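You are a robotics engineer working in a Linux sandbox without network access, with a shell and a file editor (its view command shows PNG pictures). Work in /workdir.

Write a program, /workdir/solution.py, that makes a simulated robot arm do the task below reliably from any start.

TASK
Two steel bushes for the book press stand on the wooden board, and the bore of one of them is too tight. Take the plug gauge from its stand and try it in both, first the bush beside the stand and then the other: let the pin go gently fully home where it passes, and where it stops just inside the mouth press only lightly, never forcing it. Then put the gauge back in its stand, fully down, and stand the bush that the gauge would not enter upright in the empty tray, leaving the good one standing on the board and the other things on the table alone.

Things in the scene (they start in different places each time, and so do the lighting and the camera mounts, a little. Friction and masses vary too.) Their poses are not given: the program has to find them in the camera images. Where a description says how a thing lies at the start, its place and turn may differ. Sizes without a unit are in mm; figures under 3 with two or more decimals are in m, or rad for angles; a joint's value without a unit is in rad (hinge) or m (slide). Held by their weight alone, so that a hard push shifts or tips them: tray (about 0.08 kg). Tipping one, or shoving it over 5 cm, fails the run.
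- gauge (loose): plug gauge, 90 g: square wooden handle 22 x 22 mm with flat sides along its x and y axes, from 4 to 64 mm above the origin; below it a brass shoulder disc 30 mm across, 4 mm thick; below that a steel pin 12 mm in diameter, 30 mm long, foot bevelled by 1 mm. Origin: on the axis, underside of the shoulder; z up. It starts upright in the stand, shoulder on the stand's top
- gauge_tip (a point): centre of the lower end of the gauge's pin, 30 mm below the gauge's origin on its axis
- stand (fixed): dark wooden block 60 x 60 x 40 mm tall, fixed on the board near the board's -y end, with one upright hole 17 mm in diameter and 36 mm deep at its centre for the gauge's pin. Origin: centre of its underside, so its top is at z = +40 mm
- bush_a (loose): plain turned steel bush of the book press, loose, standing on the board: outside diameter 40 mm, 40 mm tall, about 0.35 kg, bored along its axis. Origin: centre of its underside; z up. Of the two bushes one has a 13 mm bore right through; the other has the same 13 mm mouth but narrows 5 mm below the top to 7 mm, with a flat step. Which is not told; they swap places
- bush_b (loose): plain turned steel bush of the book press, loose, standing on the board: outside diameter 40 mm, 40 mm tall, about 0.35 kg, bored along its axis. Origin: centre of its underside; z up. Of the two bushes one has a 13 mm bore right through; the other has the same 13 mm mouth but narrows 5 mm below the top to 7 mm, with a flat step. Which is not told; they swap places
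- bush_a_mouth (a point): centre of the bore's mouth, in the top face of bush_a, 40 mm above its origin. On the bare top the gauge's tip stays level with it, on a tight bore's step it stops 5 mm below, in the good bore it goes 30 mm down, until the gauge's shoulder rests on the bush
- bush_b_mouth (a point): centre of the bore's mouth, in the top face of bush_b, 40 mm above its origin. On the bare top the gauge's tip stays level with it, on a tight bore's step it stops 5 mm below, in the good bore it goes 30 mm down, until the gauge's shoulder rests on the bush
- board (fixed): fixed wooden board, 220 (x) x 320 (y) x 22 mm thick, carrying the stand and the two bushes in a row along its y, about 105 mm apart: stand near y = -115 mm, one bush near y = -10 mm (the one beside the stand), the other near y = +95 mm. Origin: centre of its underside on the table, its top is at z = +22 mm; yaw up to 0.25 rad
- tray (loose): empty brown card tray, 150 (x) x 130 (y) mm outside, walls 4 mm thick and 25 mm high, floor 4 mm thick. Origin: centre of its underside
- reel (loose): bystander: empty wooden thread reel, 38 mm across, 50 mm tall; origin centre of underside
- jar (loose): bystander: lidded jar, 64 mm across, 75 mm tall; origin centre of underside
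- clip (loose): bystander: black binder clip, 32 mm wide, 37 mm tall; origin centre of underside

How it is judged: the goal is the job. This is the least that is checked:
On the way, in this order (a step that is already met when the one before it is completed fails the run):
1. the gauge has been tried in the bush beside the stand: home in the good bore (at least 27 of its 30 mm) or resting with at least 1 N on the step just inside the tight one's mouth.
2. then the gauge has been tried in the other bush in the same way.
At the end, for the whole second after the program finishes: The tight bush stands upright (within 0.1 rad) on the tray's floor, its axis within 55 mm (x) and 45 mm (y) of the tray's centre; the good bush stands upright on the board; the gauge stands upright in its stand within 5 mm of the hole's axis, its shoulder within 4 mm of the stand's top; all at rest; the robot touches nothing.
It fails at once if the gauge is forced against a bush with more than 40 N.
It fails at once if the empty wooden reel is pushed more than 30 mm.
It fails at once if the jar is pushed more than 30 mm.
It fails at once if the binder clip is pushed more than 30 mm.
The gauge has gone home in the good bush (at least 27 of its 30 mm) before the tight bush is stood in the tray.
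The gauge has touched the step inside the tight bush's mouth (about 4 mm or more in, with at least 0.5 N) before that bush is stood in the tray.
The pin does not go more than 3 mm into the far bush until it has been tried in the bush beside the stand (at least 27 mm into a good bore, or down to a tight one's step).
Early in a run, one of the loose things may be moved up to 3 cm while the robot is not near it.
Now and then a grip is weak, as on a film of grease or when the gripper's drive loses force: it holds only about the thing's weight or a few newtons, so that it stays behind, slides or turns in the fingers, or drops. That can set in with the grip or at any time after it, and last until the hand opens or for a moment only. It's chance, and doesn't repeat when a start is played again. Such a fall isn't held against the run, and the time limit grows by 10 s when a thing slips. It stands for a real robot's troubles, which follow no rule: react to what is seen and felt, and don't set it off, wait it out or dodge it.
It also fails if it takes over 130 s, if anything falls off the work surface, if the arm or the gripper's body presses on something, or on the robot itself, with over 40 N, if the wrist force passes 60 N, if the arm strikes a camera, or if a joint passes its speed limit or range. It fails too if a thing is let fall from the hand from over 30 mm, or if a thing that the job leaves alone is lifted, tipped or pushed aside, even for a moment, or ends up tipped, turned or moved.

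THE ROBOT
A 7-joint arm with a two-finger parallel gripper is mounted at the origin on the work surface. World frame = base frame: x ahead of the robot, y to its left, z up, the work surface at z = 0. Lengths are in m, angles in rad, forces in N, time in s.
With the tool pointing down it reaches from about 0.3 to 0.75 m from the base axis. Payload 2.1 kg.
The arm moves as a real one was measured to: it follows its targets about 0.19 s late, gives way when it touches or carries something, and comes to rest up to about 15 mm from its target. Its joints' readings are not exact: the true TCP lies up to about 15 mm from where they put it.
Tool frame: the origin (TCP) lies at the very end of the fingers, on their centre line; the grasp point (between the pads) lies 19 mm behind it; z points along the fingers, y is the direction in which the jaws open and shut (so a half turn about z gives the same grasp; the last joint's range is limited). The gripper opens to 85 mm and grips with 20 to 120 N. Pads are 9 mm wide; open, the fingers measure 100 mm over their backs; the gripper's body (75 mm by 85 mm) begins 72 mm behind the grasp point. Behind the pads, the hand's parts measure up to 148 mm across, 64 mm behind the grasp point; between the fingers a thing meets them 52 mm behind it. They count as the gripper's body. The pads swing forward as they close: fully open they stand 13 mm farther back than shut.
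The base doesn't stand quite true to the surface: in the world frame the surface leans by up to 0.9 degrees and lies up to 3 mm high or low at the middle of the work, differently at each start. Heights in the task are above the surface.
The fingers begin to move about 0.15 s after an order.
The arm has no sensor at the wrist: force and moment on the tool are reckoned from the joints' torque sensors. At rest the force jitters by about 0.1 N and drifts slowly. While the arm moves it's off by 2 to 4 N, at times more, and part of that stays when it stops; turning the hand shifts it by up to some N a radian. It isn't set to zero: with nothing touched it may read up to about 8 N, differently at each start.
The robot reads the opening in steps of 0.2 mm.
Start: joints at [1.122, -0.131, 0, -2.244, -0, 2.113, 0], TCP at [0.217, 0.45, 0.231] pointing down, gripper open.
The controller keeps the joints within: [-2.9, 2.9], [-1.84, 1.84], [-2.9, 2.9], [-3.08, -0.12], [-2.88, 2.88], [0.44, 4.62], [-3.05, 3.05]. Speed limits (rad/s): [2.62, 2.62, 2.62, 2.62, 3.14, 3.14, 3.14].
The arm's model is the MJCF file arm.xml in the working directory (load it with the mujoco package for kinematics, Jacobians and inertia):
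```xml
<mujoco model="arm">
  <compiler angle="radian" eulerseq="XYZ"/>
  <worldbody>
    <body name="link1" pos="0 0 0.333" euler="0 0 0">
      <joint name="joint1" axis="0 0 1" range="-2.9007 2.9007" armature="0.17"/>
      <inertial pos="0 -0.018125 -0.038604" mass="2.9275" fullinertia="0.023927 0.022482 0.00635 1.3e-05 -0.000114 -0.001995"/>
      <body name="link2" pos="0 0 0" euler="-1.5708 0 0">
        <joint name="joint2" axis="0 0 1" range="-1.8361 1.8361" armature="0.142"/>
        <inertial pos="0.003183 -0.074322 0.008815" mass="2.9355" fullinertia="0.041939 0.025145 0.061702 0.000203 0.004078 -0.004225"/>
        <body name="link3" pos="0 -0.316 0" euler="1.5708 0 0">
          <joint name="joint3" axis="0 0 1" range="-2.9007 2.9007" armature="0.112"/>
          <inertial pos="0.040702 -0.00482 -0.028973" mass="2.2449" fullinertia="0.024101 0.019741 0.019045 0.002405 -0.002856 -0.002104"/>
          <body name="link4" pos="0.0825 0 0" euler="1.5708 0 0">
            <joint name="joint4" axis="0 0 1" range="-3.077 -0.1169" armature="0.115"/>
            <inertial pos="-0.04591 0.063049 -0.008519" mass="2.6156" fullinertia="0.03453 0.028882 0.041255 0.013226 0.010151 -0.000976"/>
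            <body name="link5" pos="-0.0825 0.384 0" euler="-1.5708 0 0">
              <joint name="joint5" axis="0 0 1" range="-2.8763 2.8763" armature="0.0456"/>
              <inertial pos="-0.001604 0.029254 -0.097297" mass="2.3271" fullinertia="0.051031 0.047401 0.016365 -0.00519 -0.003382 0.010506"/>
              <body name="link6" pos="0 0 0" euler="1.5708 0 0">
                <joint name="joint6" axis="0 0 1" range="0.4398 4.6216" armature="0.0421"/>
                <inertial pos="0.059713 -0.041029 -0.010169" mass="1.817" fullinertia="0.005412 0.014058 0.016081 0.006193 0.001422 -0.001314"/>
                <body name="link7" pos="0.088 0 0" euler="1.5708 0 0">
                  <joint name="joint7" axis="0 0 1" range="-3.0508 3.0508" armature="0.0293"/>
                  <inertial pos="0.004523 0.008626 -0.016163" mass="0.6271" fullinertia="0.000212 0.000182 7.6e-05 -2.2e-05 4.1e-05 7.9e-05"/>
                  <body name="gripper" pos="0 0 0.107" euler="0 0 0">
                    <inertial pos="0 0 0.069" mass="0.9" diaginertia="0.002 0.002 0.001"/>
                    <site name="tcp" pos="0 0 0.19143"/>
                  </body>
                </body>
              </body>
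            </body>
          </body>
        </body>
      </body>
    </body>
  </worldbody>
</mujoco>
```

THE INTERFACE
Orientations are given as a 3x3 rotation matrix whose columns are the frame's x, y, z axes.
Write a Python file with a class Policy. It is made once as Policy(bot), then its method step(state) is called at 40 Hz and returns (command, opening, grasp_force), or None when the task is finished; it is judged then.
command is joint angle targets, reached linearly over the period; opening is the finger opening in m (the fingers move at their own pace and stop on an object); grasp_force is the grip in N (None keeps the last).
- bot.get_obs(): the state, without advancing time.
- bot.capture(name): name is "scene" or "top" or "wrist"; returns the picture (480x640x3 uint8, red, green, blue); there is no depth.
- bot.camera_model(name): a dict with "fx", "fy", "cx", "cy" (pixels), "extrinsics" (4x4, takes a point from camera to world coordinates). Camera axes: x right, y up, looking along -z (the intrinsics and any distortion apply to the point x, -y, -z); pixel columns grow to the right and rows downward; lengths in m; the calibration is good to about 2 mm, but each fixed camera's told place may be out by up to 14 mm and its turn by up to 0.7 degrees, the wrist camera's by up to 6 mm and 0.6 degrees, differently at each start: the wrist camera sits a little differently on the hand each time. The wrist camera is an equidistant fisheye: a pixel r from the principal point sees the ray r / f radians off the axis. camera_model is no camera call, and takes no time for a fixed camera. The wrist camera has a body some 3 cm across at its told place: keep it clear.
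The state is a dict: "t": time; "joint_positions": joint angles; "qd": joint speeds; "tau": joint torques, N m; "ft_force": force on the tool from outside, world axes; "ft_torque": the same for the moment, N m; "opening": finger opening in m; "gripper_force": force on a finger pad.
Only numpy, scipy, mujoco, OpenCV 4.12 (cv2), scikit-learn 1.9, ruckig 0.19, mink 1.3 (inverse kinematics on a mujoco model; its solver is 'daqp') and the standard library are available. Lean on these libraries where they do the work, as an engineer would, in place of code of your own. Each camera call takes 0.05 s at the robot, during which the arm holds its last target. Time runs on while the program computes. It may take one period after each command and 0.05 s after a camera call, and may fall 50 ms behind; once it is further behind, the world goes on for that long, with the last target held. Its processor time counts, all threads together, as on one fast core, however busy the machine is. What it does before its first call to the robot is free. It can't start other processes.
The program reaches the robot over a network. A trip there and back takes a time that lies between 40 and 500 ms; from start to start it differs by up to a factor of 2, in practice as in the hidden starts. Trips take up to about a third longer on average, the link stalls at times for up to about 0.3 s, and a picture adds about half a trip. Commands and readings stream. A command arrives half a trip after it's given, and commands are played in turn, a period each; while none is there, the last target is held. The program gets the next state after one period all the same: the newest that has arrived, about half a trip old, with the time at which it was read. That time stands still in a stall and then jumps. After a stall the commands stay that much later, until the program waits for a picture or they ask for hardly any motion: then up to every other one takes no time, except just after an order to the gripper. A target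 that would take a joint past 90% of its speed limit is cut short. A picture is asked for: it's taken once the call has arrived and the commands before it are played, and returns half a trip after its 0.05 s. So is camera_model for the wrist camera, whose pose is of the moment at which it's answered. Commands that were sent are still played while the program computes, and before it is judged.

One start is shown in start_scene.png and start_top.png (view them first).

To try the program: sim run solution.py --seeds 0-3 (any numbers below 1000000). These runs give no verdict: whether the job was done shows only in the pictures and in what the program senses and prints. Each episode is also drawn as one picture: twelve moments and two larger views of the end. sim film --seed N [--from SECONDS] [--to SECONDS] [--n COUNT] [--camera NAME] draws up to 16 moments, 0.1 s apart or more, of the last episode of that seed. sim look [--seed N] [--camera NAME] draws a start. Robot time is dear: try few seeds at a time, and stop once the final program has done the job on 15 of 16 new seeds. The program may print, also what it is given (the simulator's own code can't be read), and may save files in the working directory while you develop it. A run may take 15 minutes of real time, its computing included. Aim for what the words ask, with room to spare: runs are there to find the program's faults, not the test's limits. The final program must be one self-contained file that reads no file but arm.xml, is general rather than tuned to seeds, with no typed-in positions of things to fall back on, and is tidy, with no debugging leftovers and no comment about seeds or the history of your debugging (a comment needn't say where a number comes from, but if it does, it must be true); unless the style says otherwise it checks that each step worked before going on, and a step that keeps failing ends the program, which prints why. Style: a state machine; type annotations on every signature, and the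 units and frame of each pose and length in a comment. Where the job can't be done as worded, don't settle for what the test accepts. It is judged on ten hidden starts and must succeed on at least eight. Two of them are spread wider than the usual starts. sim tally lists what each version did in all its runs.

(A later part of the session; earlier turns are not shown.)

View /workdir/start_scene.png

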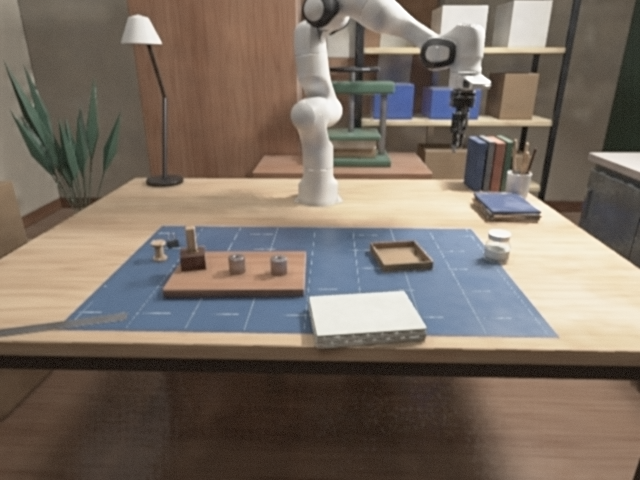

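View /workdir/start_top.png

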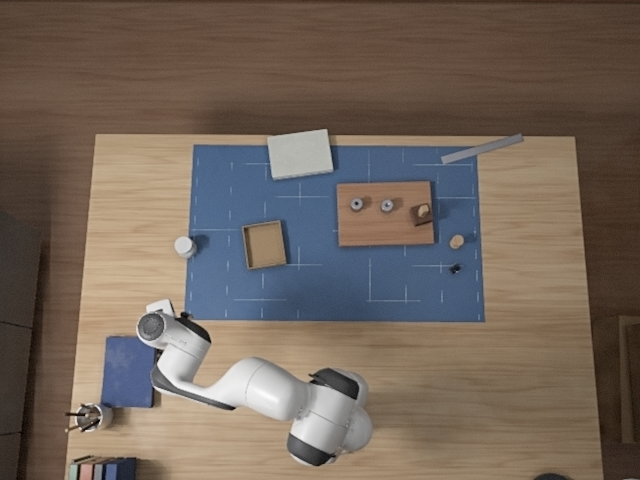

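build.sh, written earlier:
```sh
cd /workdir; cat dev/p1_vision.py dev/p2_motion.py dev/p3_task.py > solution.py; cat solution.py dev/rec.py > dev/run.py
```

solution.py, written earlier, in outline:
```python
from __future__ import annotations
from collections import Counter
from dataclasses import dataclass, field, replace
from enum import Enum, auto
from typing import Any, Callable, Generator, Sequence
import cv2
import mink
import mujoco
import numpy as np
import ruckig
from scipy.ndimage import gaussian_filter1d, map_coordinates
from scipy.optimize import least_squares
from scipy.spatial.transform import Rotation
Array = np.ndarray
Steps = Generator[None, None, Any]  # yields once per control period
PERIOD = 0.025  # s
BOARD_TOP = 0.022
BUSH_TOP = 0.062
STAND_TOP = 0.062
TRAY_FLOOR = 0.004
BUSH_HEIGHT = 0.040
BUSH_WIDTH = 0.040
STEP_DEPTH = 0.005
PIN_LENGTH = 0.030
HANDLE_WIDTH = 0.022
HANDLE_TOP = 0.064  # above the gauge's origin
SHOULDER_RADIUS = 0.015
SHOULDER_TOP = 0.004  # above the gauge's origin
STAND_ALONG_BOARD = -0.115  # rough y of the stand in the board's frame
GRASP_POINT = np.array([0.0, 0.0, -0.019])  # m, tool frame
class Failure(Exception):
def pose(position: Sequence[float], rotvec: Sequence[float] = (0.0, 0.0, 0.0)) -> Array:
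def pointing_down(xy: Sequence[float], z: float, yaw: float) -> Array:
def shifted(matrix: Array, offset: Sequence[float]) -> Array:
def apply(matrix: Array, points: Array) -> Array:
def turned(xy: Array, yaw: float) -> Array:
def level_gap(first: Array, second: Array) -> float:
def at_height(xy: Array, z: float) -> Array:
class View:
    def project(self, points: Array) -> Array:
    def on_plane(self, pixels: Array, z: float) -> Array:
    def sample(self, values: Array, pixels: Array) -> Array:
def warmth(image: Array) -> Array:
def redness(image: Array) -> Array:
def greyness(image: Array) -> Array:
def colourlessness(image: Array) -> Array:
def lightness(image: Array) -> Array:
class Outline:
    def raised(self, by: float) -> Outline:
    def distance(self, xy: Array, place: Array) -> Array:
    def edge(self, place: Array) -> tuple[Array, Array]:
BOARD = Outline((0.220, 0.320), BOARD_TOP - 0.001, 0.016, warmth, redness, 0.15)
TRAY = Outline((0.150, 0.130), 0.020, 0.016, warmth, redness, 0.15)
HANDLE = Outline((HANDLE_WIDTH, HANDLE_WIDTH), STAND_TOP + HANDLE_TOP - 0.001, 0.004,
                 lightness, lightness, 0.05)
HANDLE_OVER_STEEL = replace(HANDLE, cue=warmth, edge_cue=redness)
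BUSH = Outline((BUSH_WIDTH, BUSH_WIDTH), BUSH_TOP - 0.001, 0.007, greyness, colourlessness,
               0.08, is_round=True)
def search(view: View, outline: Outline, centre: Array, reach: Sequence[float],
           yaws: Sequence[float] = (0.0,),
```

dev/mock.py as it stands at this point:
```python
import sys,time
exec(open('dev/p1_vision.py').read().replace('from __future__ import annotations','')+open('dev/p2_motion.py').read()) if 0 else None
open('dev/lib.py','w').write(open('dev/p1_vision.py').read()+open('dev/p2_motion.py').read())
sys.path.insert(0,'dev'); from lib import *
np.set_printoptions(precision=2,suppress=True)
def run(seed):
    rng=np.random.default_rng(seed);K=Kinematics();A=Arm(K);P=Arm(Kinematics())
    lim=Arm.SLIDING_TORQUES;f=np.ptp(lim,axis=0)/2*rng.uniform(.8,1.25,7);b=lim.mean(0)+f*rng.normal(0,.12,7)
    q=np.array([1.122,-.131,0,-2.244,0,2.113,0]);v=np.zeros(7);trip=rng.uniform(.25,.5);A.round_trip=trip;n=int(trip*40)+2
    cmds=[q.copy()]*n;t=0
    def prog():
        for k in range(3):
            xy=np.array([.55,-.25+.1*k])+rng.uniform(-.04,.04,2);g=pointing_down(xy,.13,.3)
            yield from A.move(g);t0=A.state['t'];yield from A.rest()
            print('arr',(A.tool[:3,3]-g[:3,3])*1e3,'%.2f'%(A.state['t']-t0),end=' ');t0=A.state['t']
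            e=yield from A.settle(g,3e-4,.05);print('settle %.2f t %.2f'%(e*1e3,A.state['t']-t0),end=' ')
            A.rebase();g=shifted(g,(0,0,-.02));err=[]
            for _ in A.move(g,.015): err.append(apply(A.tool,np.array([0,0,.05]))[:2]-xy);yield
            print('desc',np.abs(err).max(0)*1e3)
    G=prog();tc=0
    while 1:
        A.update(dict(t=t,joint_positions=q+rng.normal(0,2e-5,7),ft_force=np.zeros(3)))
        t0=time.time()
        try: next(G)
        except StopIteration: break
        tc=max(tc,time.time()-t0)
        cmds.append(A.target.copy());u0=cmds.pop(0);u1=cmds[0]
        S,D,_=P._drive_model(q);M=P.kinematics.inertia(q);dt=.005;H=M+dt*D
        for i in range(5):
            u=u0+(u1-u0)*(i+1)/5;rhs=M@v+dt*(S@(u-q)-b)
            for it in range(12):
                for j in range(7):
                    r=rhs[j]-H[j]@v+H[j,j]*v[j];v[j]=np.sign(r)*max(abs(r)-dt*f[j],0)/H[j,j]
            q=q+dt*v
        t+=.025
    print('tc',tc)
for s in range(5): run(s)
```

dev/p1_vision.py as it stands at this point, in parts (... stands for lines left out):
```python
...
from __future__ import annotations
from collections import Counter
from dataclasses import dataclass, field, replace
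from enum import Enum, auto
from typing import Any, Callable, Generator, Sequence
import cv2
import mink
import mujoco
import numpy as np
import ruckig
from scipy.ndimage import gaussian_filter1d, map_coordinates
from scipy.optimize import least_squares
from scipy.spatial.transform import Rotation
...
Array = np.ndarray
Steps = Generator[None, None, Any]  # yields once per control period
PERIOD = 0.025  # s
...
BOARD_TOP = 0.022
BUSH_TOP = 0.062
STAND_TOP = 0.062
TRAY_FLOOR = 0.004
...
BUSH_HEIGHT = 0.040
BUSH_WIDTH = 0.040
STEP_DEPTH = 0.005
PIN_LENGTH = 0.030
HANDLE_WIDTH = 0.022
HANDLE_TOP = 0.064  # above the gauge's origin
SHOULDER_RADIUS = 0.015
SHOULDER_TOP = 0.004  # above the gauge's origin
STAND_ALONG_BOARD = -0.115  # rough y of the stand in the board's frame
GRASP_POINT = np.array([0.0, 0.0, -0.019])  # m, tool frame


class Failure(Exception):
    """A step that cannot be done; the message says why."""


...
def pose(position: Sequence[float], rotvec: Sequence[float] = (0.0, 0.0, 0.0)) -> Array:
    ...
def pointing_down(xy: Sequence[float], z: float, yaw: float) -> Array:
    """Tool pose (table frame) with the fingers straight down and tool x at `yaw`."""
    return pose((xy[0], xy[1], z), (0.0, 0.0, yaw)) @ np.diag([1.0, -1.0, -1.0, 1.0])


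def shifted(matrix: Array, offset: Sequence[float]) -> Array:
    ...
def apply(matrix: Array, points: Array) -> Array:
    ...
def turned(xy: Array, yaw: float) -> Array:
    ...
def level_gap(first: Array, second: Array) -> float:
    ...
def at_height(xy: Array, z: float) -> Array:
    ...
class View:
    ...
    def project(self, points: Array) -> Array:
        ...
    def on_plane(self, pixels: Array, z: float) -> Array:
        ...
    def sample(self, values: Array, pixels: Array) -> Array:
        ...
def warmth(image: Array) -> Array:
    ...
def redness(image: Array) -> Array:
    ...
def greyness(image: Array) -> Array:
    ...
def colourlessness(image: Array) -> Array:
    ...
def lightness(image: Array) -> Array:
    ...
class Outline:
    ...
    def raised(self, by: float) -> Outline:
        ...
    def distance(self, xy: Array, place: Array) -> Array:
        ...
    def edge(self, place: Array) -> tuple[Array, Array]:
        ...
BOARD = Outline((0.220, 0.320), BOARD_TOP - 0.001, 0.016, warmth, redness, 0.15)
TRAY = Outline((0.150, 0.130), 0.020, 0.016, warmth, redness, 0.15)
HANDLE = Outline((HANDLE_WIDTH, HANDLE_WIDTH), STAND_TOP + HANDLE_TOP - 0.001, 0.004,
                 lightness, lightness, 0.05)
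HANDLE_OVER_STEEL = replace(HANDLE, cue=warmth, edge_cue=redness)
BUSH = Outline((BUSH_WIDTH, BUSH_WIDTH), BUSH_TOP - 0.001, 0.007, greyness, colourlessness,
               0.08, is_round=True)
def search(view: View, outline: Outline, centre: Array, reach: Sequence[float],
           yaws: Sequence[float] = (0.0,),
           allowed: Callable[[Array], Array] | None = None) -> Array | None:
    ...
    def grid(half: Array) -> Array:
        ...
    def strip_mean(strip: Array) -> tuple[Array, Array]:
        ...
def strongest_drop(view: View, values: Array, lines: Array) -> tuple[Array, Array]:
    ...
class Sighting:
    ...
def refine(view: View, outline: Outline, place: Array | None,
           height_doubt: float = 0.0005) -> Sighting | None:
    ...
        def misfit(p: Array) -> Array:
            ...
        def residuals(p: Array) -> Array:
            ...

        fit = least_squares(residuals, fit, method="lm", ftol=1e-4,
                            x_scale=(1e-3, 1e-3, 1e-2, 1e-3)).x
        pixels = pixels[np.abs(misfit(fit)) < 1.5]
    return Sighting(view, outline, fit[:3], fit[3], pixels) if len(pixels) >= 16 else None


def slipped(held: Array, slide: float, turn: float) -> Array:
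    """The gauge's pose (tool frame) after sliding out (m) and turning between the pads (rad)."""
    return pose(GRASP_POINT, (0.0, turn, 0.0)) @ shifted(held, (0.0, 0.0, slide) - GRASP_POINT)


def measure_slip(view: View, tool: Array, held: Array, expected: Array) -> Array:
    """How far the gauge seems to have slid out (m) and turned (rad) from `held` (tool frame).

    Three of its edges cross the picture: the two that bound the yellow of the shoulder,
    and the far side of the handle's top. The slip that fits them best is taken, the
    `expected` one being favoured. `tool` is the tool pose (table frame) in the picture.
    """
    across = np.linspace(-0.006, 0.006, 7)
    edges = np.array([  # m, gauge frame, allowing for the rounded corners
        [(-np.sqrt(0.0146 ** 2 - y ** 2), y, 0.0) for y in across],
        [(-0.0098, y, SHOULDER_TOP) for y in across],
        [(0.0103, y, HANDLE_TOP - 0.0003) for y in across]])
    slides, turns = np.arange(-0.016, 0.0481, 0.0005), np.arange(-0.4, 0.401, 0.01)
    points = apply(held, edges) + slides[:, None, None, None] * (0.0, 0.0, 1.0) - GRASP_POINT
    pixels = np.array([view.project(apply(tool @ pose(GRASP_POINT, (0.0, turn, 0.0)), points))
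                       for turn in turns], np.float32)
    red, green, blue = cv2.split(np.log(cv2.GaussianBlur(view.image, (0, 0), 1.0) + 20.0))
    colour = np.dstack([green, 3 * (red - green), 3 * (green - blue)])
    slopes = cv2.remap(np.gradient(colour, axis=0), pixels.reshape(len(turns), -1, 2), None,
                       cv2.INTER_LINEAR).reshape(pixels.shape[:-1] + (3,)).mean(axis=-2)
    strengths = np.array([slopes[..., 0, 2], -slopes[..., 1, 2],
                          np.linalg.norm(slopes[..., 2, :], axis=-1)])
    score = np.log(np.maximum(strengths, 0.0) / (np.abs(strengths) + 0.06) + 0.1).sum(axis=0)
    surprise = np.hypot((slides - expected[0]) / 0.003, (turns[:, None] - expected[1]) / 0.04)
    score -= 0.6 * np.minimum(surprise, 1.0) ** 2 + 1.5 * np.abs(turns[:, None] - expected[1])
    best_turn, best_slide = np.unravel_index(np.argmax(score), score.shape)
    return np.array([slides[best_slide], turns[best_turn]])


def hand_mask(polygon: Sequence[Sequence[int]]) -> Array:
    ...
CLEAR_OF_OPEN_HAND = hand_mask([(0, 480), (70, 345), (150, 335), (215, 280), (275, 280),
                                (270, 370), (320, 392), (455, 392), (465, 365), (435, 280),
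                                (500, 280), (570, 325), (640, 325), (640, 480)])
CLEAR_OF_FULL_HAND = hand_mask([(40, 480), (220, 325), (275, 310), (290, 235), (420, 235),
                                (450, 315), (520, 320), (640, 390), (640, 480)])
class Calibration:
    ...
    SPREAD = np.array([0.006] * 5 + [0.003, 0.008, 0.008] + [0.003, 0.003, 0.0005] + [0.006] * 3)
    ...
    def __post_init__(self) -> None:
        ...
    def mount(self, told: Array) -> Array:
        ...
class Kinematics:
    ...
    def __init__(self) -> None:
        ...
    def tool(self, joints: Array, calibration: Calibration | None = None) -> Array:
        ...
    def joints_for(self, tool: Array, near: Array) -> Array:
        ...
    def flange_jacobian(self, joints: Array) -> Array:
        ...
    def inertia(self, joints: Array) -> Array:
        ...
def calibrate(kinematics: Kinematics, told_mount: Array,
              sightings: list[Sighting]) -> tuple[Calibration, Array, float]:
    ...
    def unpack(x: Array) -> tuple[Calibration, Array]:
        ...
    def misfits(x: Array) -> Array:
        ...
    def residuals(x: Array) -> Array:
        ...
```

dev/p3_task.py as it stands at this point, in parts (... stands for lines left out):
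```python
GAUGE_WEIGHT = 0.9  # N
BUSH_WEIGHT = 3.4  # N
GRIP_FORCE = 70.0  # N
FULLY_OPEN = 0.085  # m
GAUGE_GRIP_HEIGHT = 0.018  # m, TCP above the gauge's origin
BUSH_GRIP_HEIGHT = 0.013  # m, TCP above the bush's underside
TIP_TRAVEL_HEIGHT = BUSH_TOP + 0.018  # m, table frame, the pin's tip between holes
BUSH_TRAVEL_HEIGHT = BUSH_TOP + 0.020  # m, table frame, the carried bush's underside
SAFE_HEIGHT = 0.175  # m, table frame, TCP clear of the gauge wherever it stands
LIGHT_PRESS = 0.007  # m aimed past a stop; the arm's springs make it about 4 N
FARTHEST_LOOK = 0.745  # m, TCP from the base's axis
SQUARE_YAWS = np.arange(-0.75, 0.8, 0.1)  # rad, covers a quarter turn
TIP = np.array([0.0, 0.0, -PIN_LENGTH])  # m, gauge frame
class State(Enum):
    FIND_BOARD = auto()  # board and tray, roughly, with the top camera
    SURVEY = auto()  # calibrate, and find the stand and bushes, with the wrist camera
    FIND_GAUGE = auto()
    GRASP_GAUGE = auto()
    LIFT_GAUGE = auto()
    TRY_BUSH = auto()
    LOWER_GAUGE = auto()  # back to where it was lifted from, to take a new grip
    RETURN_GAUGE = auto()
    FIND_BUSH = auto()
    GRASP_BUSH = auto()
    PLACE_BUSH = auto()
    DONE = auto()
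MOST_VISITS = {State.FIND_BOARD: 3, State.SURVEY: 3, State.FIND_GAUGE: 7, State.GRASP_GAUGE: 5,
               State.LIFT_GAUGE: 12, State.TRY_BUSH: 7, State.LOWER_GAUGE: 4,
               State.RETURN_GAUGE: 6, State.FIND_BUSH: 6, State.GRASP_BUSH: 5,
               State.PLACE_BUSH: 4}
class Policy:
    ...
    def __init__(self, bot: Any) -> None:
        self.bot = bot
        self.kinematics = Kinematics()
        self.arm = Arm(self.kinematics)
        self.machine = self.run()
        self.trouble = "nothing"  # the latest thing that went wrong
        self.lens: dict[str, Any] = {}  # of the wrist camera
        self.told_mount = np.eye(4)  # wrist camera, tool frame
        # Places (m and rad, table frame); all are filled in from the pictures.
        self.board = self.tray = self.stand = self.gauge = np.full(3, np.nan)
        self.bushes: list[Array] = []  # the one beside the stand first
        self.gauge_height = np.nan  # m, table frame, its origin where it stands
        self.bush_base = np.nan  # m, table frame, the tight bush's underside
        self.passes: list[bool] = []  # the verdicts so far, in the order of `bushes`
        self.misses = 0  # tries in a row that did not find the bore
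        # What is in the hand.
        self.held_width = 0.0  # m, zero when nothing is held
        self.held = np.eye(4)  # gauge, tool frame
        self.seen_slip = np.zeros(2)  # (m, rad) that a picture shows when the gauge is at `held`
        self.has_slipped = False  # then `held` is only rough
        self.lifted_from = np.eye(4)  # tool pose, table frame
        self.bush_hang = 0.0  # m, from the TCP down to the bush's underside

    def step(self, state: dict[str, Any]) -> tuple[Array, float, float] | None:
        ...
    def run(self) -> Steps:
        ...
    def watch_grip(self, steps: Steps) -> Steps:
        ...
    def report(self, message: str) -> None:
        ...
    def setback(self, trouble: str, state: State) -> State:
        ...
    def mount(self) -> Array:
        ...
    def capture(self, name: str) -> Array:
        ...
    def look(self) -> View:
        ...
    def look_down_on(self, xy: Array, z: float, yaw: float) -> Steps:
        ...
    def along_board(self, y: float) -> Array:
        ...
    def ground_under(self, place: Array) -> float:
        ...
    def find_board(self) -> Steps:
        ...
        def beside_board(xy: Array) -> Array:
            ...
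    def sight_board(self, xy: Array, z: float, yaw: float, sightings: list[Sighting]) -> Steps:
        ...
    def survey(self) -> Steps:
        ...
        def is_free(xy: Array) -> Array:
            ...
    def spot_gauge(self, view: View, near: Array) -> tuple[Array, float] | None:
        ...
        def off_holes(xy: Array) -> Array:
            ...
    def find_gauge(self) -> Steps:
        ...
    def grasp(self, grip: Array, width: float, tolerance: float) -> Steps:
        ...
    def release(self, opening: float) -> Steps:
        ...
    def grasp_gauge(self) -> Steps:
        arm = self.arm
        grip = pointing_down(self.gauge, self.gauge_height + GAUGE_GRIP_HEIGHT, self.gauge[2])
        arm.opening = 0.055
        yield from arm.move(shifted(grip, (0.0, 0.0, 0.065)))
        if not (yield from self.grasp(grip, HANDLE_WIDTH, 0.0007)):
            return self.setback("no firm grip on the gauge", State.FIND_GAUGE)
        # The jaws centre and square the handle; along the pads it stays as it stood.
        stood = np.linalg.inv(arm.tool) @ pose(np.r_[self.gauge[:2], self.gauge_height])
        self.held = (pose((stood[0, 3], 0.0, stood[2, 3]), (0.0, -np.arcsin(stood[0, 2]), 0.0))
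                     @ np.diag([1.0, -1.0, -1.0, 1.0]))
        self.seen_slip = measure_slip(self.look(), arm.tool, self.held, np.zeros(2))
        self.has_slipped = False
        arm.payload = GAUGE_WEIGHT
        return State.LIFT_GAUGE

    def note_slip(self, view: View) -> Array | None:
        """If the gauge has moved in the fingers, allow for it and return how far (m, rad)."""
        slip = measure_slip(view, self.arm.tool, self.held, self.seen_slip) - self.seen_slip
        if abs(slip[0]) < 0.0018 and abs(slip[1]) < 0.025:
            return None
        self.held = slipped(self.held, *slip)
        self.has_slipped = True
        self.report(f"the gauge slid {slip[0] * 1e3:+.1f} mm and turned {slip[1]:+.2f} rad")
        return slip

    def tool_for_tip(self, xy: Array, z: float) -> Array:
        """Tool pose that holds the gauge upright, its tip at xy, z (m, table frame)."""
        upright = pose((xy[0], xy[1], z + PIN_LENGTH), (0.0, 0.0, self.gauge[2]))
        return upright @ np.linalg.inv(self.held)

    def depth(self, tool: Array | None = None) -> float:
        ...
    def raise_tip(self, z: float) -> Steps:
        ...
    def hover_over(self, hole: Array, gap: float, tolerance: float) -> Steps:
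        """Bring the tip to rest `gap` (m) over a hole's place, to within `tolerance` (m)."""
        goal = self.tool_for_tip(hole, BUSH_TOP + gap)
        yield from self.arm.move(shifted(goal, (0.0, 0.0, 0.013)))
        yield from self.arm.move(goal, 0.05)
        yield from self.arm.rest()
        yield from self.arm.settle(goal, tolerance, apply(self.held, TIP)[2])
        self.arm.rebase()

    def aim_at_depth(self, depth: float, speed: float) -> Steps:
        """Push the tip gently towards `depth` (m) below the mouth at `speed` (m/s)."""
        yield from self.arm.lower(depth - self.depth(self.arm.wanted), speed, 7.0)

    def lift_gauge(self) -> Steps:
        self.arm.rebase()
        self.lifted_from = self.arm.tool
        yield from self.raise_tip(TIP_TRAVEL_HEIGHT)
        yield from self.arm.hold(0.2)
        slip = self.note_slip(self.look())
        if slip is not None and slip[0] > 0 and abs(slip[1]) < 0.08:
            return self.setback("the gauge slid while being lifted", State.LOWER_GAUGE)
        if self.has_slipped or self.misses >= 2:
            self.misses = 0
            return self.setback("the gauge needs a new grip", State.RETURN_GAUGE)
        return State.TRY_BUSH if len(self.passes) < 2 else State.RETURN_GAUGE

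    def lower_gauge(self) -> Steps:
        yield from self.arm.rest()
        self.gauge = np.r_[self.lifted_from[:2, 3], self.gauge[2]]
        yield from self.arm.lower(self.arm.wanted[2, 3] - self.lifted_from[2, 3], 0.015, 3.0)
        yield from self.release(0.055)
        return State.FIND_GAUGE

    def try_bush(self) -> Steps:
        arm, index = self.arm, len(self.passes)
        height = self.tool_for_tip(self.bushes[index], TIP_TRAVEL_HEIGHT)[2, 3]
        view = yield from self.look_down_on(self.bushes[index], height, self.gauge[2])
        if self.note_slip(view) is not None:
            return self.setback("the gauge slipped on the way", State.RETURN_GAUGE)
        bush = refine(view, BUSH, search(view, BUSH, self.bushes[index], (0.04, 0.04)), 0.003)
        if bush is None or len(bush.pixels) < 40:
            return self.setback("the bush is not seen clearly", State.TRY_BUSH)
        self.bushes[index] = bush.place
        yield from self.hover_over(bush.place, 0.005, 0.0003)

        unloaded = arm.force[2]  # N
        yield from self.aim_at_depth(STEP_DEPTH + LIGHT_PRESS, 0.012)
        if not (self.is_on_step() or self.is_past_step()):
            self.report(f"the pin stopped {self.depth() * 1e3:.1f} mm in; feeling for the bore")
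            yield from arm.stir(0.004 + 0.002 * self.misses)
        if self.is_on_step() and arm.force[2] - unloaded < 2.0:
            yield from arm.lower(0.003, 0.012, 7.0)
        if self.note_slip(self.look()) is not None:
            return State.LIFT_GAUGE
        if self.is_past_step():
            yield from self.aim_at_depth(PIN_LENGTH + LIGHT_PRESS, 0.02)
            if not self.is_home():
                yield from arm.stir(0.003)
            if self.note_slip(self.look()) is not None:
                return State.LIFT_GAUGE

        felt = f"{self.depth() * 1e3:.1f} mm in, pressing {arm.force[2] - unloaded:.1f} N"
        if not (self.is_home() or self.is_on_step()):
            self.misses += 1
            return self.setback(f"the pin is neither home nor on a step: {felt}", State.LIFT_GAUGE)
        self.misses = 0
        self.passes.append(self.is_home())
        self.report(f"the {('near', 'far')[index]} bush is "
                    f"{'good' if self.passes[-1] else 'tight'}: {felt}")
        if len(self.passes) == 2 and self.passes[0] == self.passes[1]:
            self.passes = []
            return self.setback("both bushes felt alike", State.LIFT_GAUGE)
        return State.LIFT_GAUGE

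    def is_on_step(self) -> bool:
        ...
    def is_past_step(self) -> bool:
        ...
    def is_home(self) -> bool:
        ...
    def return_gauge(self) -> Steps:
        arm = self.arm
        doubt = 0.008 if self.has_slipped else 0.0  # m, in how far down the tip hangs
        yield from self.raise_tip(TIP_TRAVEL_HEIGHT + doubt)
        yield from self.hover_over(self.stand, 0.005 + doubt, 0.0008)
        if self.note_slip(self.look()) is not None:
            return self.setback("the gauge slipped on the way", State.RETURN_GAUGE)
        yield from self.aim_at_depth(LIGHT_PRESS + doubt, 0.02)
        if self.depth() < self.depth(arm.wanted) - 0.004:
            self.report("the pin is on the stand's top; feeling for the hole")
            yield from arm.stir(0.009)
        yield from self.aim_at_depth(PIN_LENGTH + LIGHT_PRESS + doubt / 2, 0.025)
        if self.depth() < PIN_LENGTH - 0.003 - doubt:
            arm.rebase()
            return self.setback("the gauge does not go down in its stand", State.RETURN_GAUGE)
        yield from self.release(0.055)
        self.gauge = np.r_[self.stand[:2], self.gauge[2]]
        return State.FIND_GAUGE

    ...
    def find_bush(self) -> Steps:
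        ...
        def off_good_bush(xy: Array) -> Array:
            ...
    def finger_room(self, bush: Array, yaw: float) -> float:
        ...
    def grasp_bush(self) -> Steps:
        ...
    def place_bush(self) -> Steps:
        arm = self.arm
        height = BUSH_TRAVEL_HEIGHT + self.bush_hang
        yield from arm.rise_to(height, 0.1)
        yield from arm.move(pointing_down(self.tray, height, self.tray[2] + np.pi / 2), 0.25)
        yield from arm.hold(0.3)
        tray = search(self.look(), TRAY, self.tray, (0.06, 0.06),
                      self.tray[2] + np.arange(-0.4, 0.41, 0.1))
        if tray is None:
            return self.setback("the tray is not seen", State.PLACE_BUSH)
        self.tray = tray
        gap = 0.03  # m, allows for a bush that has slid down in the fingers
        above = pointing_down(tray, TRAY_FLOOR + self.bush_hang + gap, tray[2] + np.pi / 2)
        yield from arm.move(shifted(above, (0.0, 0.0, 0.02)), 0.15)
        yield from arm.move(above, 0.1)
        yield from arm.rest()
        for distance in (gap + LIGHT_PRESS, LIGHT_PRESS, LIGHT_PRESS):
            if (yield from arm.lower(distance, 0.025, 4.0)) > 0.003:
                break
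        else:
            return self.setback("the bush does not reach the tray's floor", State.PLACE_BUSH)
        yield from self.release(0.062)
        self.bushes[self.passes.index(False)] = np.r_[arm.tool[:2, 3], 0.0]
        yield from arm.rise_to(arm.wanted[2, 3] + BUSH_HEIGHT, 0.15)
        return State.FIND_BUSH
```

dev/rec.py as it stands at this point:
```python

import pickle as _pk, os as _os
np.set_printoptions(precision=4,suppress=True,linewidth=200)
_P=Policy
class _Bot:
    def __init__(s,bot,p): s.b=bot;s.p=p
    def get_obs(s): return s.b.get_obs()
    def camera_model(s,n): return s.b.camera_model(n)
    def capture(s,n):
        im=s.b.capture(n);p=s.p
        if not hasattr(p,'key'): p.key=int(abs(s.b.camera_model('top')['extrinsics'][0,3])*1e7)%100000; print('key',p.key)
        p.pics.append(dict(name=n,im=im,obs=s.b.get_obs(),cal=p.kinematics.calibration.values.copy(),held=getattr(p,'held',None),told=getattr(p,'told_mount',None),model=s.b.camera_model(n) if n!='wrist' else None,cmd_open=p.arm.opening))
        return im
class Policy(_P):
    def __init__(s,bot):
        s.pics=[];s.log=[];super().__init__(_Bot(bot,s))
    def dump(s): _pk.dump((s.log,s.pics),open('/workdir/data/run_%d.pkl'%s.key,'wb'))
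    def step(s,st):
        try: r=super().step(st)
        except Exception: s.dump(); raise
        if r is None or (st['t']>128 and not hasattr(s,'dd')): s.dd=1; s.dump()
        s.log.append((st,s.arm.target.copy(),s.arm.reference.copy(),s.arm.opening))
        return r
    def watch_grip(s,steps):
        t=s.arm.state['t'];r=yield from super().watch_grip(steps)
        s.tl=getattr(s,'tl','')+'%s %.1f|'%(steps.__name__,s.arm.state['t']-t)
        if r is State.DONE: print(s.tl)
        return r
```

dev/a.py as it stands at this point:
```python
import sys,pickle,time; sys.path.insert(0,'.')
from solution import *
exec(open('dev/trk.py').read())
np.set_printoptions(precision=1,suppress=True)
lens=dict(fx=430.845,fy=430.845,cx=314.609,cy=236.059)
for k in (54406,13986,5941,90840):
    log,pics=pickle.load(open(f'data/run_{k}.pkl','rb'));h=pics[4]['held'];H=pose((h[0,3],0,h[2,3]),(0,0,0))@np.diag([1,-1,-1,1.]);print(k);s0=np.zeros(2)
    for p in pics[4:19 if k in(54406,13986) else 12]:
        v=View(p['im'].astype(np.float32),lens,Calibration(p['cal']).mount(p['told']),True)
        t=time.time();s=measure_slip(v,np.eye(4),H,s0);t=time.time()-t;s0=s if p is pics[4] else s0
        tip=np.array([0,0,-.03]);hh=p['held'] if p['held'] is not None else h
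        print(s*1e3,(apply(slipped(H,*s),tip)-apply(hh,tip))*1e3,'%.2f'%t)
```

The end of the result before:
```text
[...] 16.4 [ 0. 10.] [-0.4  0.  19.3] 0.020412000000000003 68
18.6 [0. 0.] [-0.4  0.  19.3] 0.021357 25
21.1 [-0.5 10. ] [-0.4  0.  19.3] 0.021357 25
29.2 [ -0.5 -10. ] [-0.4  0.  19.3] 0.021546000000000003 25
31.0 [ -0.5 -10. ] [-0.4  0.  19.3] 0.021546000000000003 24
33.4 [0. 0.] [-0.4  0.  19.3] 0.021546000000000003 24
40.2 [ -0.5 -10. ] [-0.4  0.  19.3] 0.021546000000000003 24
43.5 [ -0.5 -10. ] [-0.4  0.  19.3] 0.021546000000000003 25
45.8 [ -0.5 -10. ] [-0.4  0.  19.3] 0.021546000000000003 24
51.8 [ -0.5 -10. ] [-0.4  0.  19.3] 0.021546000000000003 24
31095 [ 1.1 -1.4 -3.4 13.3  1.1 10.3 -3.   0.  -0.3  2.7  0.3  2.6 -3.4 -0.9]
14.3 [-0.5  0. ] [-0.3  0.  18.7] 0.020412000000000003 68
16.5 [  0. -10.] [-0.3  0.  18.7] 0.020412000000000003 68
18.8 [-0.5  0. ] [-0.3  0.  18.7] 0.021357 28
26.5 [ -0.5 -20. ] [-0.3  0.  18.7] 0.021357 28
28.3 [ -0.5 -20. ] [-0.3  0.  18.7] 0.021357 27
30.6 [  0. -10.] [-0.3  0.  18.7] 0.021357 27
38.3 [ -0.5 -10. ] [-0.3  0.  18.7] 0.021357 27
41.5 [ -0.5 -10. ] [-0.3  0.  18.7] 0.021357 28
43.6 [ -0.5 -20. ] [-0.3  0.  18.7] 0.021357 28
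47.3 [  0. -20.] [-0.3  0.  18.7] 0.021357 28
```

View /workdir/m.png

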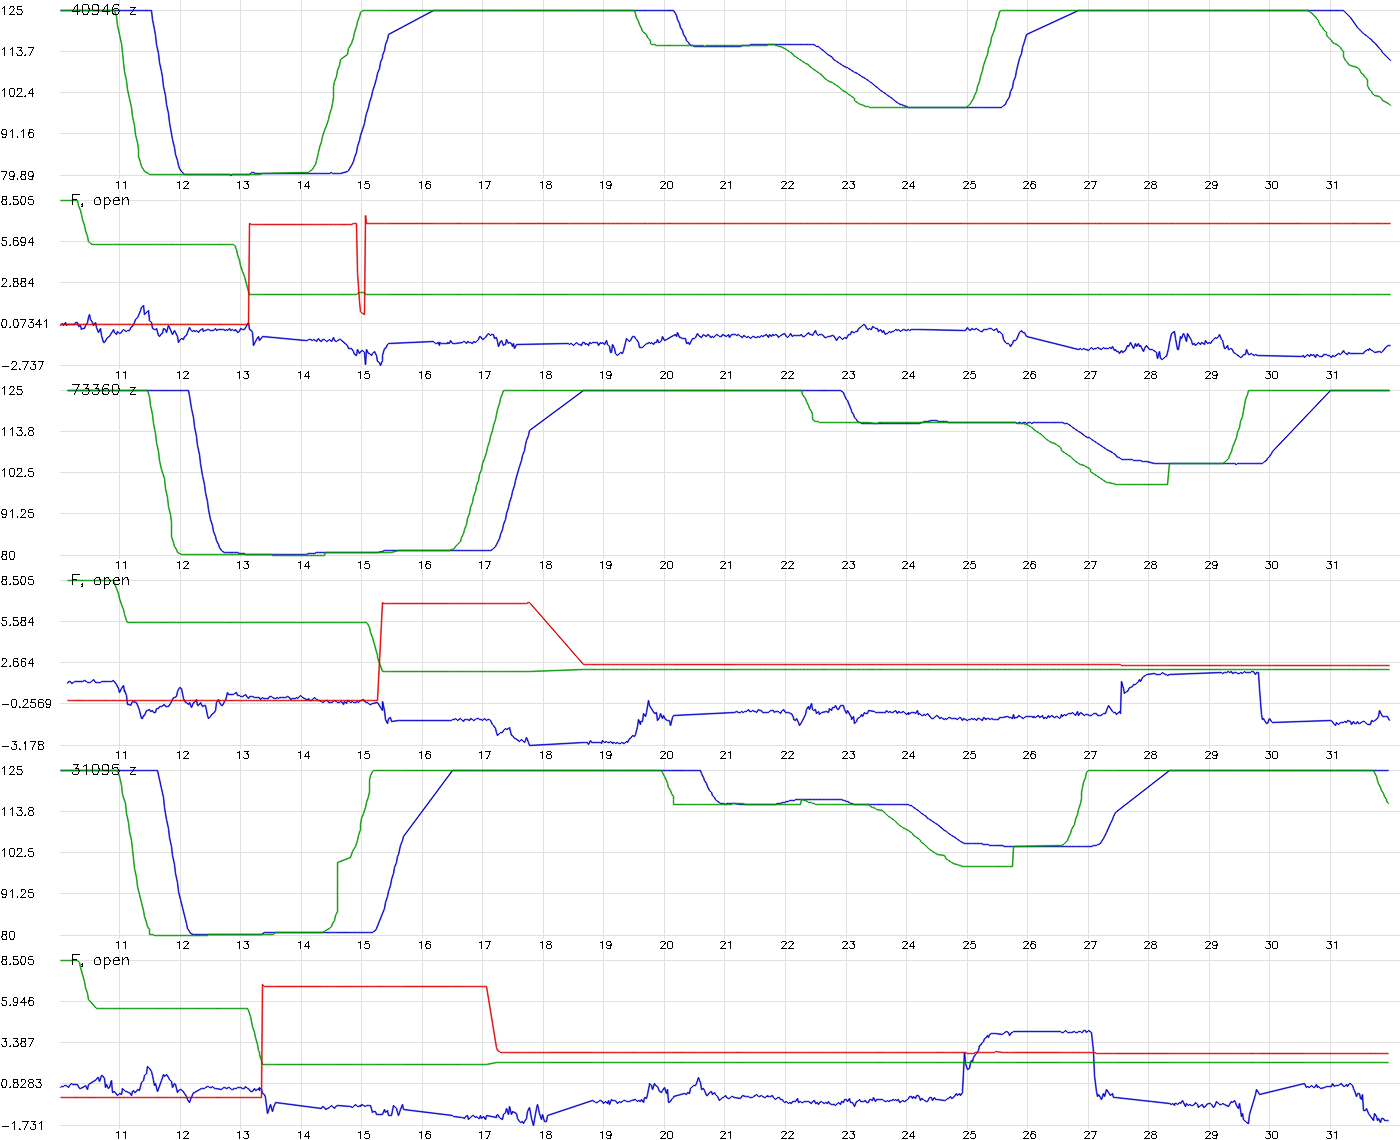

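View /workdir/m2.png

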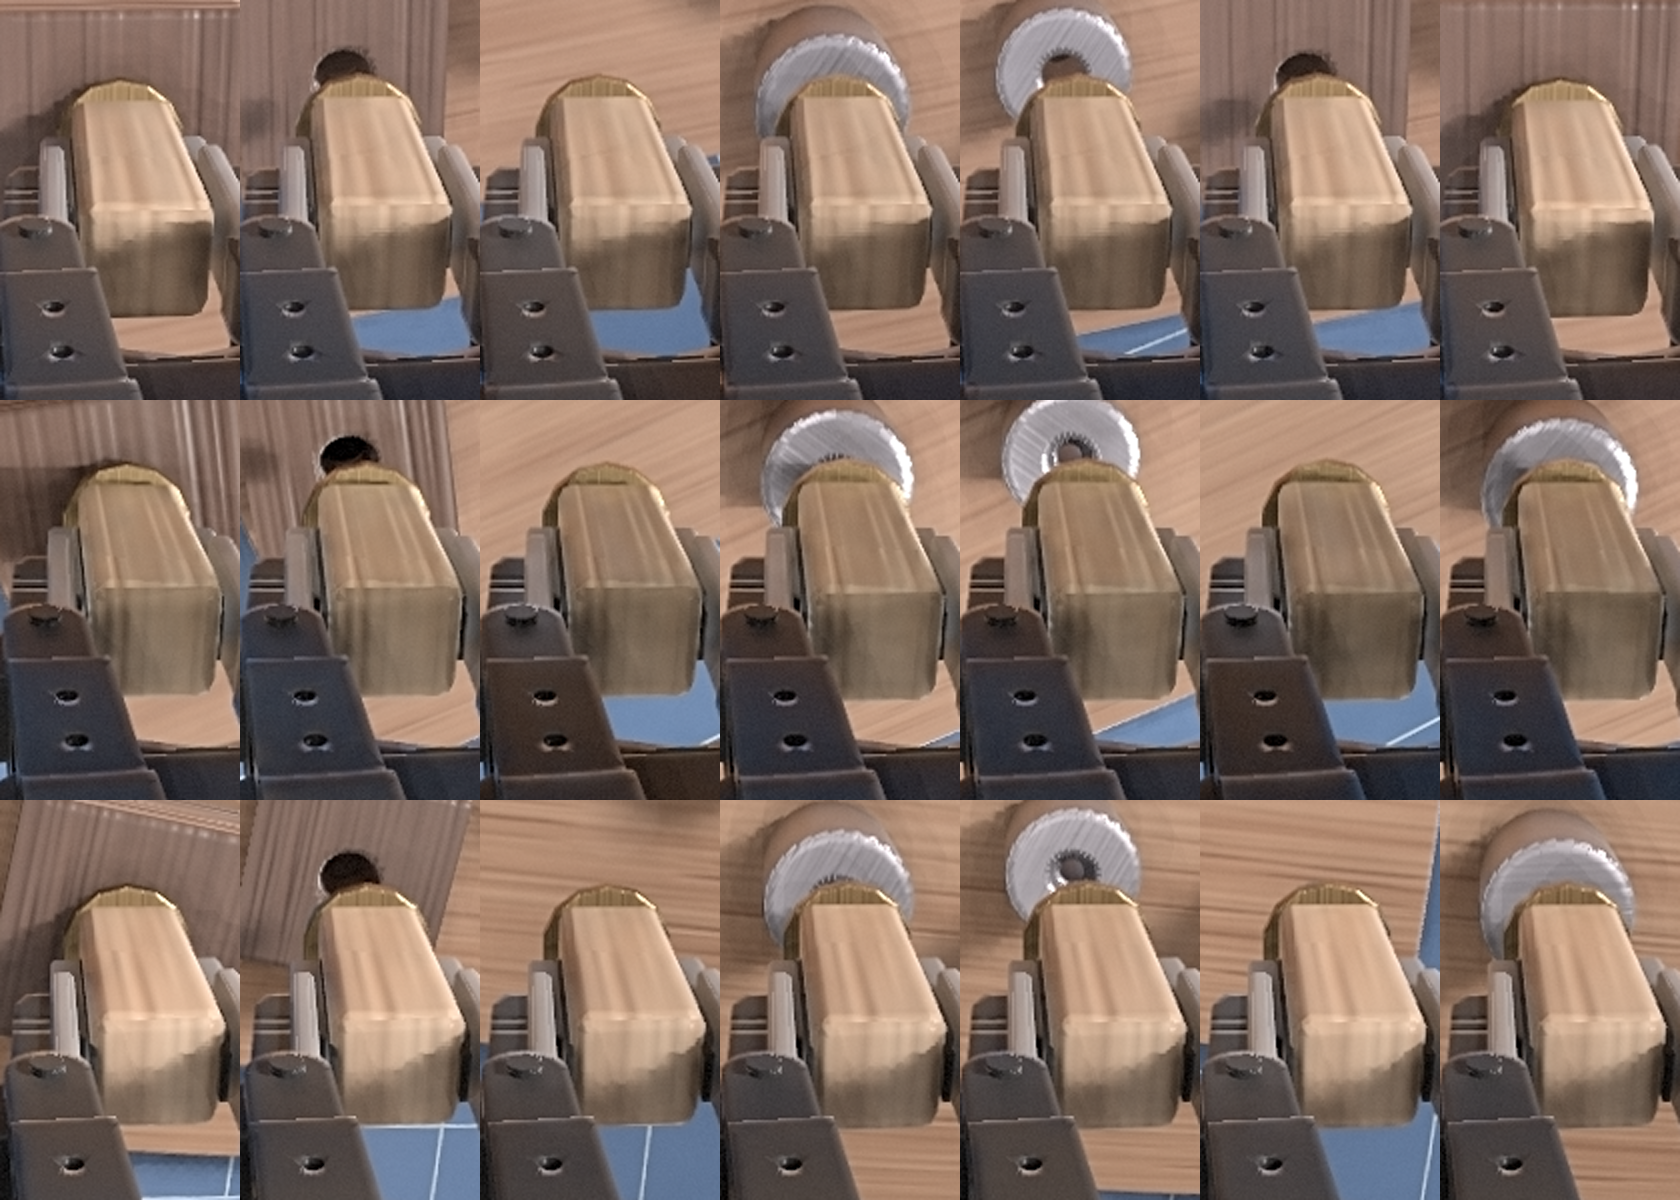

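```bash
cd /workdir; python - <<'E'
def rep(s,a,b):
    assert a in s,a
    return s.replace(a,b)
s=open('dev/p1_vision.py').read()
s=rep(s,'''    best_turn, best_slide = np.unravel_index(np.argmax(score), score.shape)
    return np.array([slides[best_slide], turns[best_turn]])
''','''    row, column = np.unravel_index(np.argmax(score), score.shape)
    if abs(turns[row] - expected[1]) < SMALLEST_TURN:
        row = np.argmin(np.abs(turns - expected[1]))
    # The handle's top is the sharpest of the edges, and the nearest to the camera.
    sharpness = np.where(np.abs(slides - slides[column]) < 0.0026, strengths[2, row], 0.0)
    return np.array([np.average(slides, weights=sharpness ** 4 + 1e-20), turns[row]])
''')
s=rep(s,"score -= 0.6 * np.minimum(surprise, 1.0) ** 2 + 1.5","score -= 0.5 * np.minimum(surprise, 1.0) ** 2 + 1.5")
s=rep(s,"np.arange(-0.016, 0.0481","np.arange(-0.020, 0.0481")
s=rep(s,"def slipped(","SMALLEST_TURN = 0.035  # rad; a smaller turn in the fingers cannot be told from a slide\n\n\ndef slipped(")
open('dev/p1_vision.py','w').write(s)

s=open('dev/p3_task.py').read()
s=rep(s,'''        self.held = np.eye(4)  # gauge, tool frame
        self.seen_slip = np.zeros(2)  # (m, rad) that a picture shows when the gauge is at `held`
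        self.has_slipped = False  # then `held` is only rough
''','''        self.as_gripped = np.eye(4)  # gauge, tool frame
        self.slip = np.zeros(2)  # m, rad: how it has slid and turned in the fingers since
        self.slip_zero = np.zeros(2)  # m, rad: what a picture showed before any slip
''')
s=rep(s,'''        self.held = (pose((stood[0, 3], 0.0, stood[2, 3]), (0.0, -np.arcsin(stood[0, 2]), 0.0))
                     @ np.diag([1.0, -1.0, -1.0, 1.0]))
        self.seen_slip = measure_slip(self.look(), arm.tool, self.held, np.zeros(2))
        self.has_slipped = False
''','''        self.as_gripped = pose((stood[0, 3], 0.0, stood[2, 3]),
                               (0.0, -np.arcsin(stood[0, 2]), 0.0)) @ UPSIDE_DOWN
        self.slip = np.zeros(2)
        self.slip_zero = measure_slip(self.look(), arm.tool, self.as_gripped, self.slip)
''')
a=s.index("    def note_slip");b=s.index("    def tool_for_tip")
s=s[:a]+'''    @property
    def held(self) -> Array:
        """The gauge's pose, tool frame."""
        return slipped(self.as_gripped, *self.slip)

    @property
    def needs_new_grip(self) -> bool:
        """Whether the gauge has slipped too far to be aimed at a bore."""
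        return bool(self.slip[0] > 0.02 or abs(self.slip[1]) > SMALLEST_TURN)

    def note_slip(self, view: View) -> float:
        """Follow the gauge in the fingers; returns its slide outwards since the last look (m)."""
        slip = measure_slip(view, self.arm.tool, self.as_gripped, self.slip_zero + self.slip)
        slide, turn = slip - self.slip_zero - self.slip
        if abs(slide) < 0.0007 and abs(turn) < SMALLEST_TURN:
            return 0.0
        self.slip = slip - self.slip_zero
        self.report(f"the gauge slid {slide * 1e3:+.1f} mm and turned {turn:+.2f} rad")
        return slide

'''+s[b:]
s=rep(s,'''        slip = self.note_slip(self.look())
        if slip is not None and slip[0] > 0 and abs(slip[1]) < 0.08:
            return self.setback("the gauge slid while being lifted", State.LOWER_GAUGE)
        if self.has_slipped or self.misses >= 2:
''','''        if self.note_slip(self.look()) > 0.004 and abs(self.slip[1]) < 0.08:
            return self.setback("the gauge slid while being lifted", State.LOWER_GAUGE)
        if self.needs_new_grip or self.misses >= 2:
''')
s=rep(s,'''        if self.note_slip(view) is not None:
            return self.setback("the gauge slipped on the way", State.RETURN_GAUGE)
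''','''        self.note_slip(view)
        if self.needs_new_grip:
            return self.setback("the gauge slipped on the way", State.RETURN_GAUGE)
''')
a=s.index("        unloaded = arm.force[2]  # N");b=s.index("        felt = ")
s=s[:a]+'''        unloaded = arm.force[2]  # N
        yield from self.press_to(STEP_DEPTH, 0.012)
        if not (self.is_on_step() or self.is_past_step()):
            self.report(f"the pin stopped {self.depth() * 1e3:.1f} mm in; feeling for the bore")
            yield from arm.stir(0.004 + 0.002 * self.misses)
            yield from self.press_to(STEP_DEPTH, 0.012)
        if self.is_on_step() and arm.force[2] - unloaded < 2.0:
            yield from self.press_to(STEP_DEPTH + 0.003, 0.012)
        if self.is_past_step():
            yield from self.press_to(PIN_LENGTH, 0.02)
            if not (self.is_home() or self.is_on_step()):
                yield from arm.stir(0.003)
                yield from self.press_to(PIN_LENGTH, 0.02)
        if self.needs_new_grip:
            return self.setback("the gauge slipped in the bush", State.LIFT_GAUGE)

'''+s[b:]
a=s.index("    def aim_at_depth");b=s.index("    def lift_gauge")
s=s[:a]+'''    def press_to(self, depth: float, speed: float) -> Steps:
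        """Lower the tip at `speed` (m/s) to press lightly on a stop `depth` (m) below the mouth.

        A picture then tells whether the gauge went with the hand or slid in the fingers.
        """
        yield from self.arm.lower(depth + LIGHT_PRESS - self.depth(self.arm.wanted), speed, 6.0)
        self.note_slip(self.look())

'''+s[b:]
s=rep(s,'''        goal = self.tool_for_tip(hole, BUSH_TOP + gap)
''','''        goal = self.tool_for_tip(hole, BUSH_TOP + gap)
        yield from self.raise_tip(BUSH_TOP + gap + 0.012)
''')
a=s.index("        doubt = 0.008 if");b=s.index("        yield from self.release(0.055)\n        self.gauge = np.r_[self.stand")
s=s[:a]+'''        doubt = 0.008 if self.needs_new_grip else 0.0  # m, in how far down the tip hangs
        yield from self.hover_over(self.stand, 0.005 + doubt, 0.001)
        yield from self.press_to(PIN_LENGTH, 0.025)
        if self.depth() < PIN_LENGTH - 0.003 - doubt:
            self.report(f"the pin stopped {self.depth() * 1e3:.1f} mm in; feeling for the hole")
            yield from self.raise_tip(BUSH_TOP - self.depth() - LIGHT_PRESS)
            yield from arm.stir(0.009)
            yield from self.press_to(PIN_LENGTH, 0.025)
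        if self.depth() < PIN_LENGTH - 0.003 - doubt:
            return self.setback("the gauge does not go down in its stand", State.LIFT_GAUGE)
'''+s[b:]
s=rep(s,'''        yield from arm.move(shifted(above, (0.0, 0.0, 0.02)), 0.15)
        yield from arm.move(above, 0.1)
        yield from arm.rest()
''','''        yield from arm.move(above, 0.15)
        yield from arm.hold(arm.round_trip)
''')
open('dev/p3_task.py','w').write(s)
s=open('dev/p1_vision.py').read()
s=rep(s," @ np.diag([1.0, -1.0, -1.0, 1.0])"," @ UPSIDE_DOWN")
s=rep(s,"GRASP_POINT = np","UPSIDE_DOWN = np.diag([1.0, -1.0, -1.0, 1.0])  # half a turn about x\nGRASP_POINT = np")
open('dev/p1_vision.py','w').write(s)
s=open('dev/rec.py').read()
s=rep(s,"        s.log.append","""        w=bool(s.held_width and st['gripper_force']<50)
        if w!=getattr(s,'w',False) and s.held_width: print('   [%.1f grip %.0f]'%(st['t'],st['gripper_force']))
        s.w=w
        s.log.append""").replace("held=getattr(p,'held',None)","held=p.as_gripped")
open('dev/rec.py','w').write(s)
E
sh dev/build.sh; cat > dev/a.py <<'E'
import sys,pickle,time; sys.path.insert(0,'.')
from solution import *
np.set_printoptions(precision=1,suppress=True)
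lens=dict(fx=430.845,fy=430.845,cx=314.609,cy=236.059)
for k in (54406,13986,5941,90840,40946,73360,31095):
    log,pics=pickle.load(open(f'data/run_{k}.pkl','rb'));h=pics[5]['held'];H=pose((h[0,3],0,h[2,3]),(0,0,0))@np.diag([1,-1,-1,1.]);print(k,end=' ');s=np.zeros(2)
    for p in pics[4:19]:
        if not .015<p['obs']['opening']<.025: continue
        v=View(p['im'].astype(np.float32),lens,Calibration(p['cal']).mount(p['told']),True)
        s=measure_slip(v,np.eye(4),H,s);print('%.1f/%.0f'%tuple(s*1e3),end='  ')
    print()
E
python dev/a.py
```

```text
54406 0.7/0  0.5/0  3.6/0  3.2/0  29.4/0  29.3/0  -8.8/0  -8.5/0  3.8/-60  3.9/-60  1.6/140  1.7/140  13.3/-210  13.2/-210  13.3/-210  
13986 -0.6/0  -0.7/0  2.4/0  2.2/0  27.4/0  27.3/0  -13.0/50  -13.1/50  3.3/0  3.3/0  -9.4/190  -9.5/190  17.4/-140  17.5/-140  17.3/-140  
5941 -0.3/0  -0.0/0  -0.1/0  -0.1/0  -0.2/0  -0.1/0  -0.1/0  -0.4/0  
90840 -1.2/0  -1.3/0  -0.7/0  -1.2/0  -1.4/0  -0.7/0  -1.4/0  -1.6/0  
40946 -0.7/0  1.4/0  1.9/0  1.6/0  1.6/0  1.0/0  -0.6/0  -0.3/0  -0.4/0  -0.6/0  -0.7/0  -1.0/0  -0.4/0  -0.3/0  
73360 0.1/0  -0.1/0  -0.3/0  -1.4/0  -1.4/0  -1.5/0  -1.4/0  -1.2/0  -1.2/0  -1.2/0  
31095 -0.9/0  -0.8/0  -0.7/0  -1.9/0  -1.7/0  -1.5/0  -1.5/0  -1.6/0  -1.7/0  -1.3/0
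```

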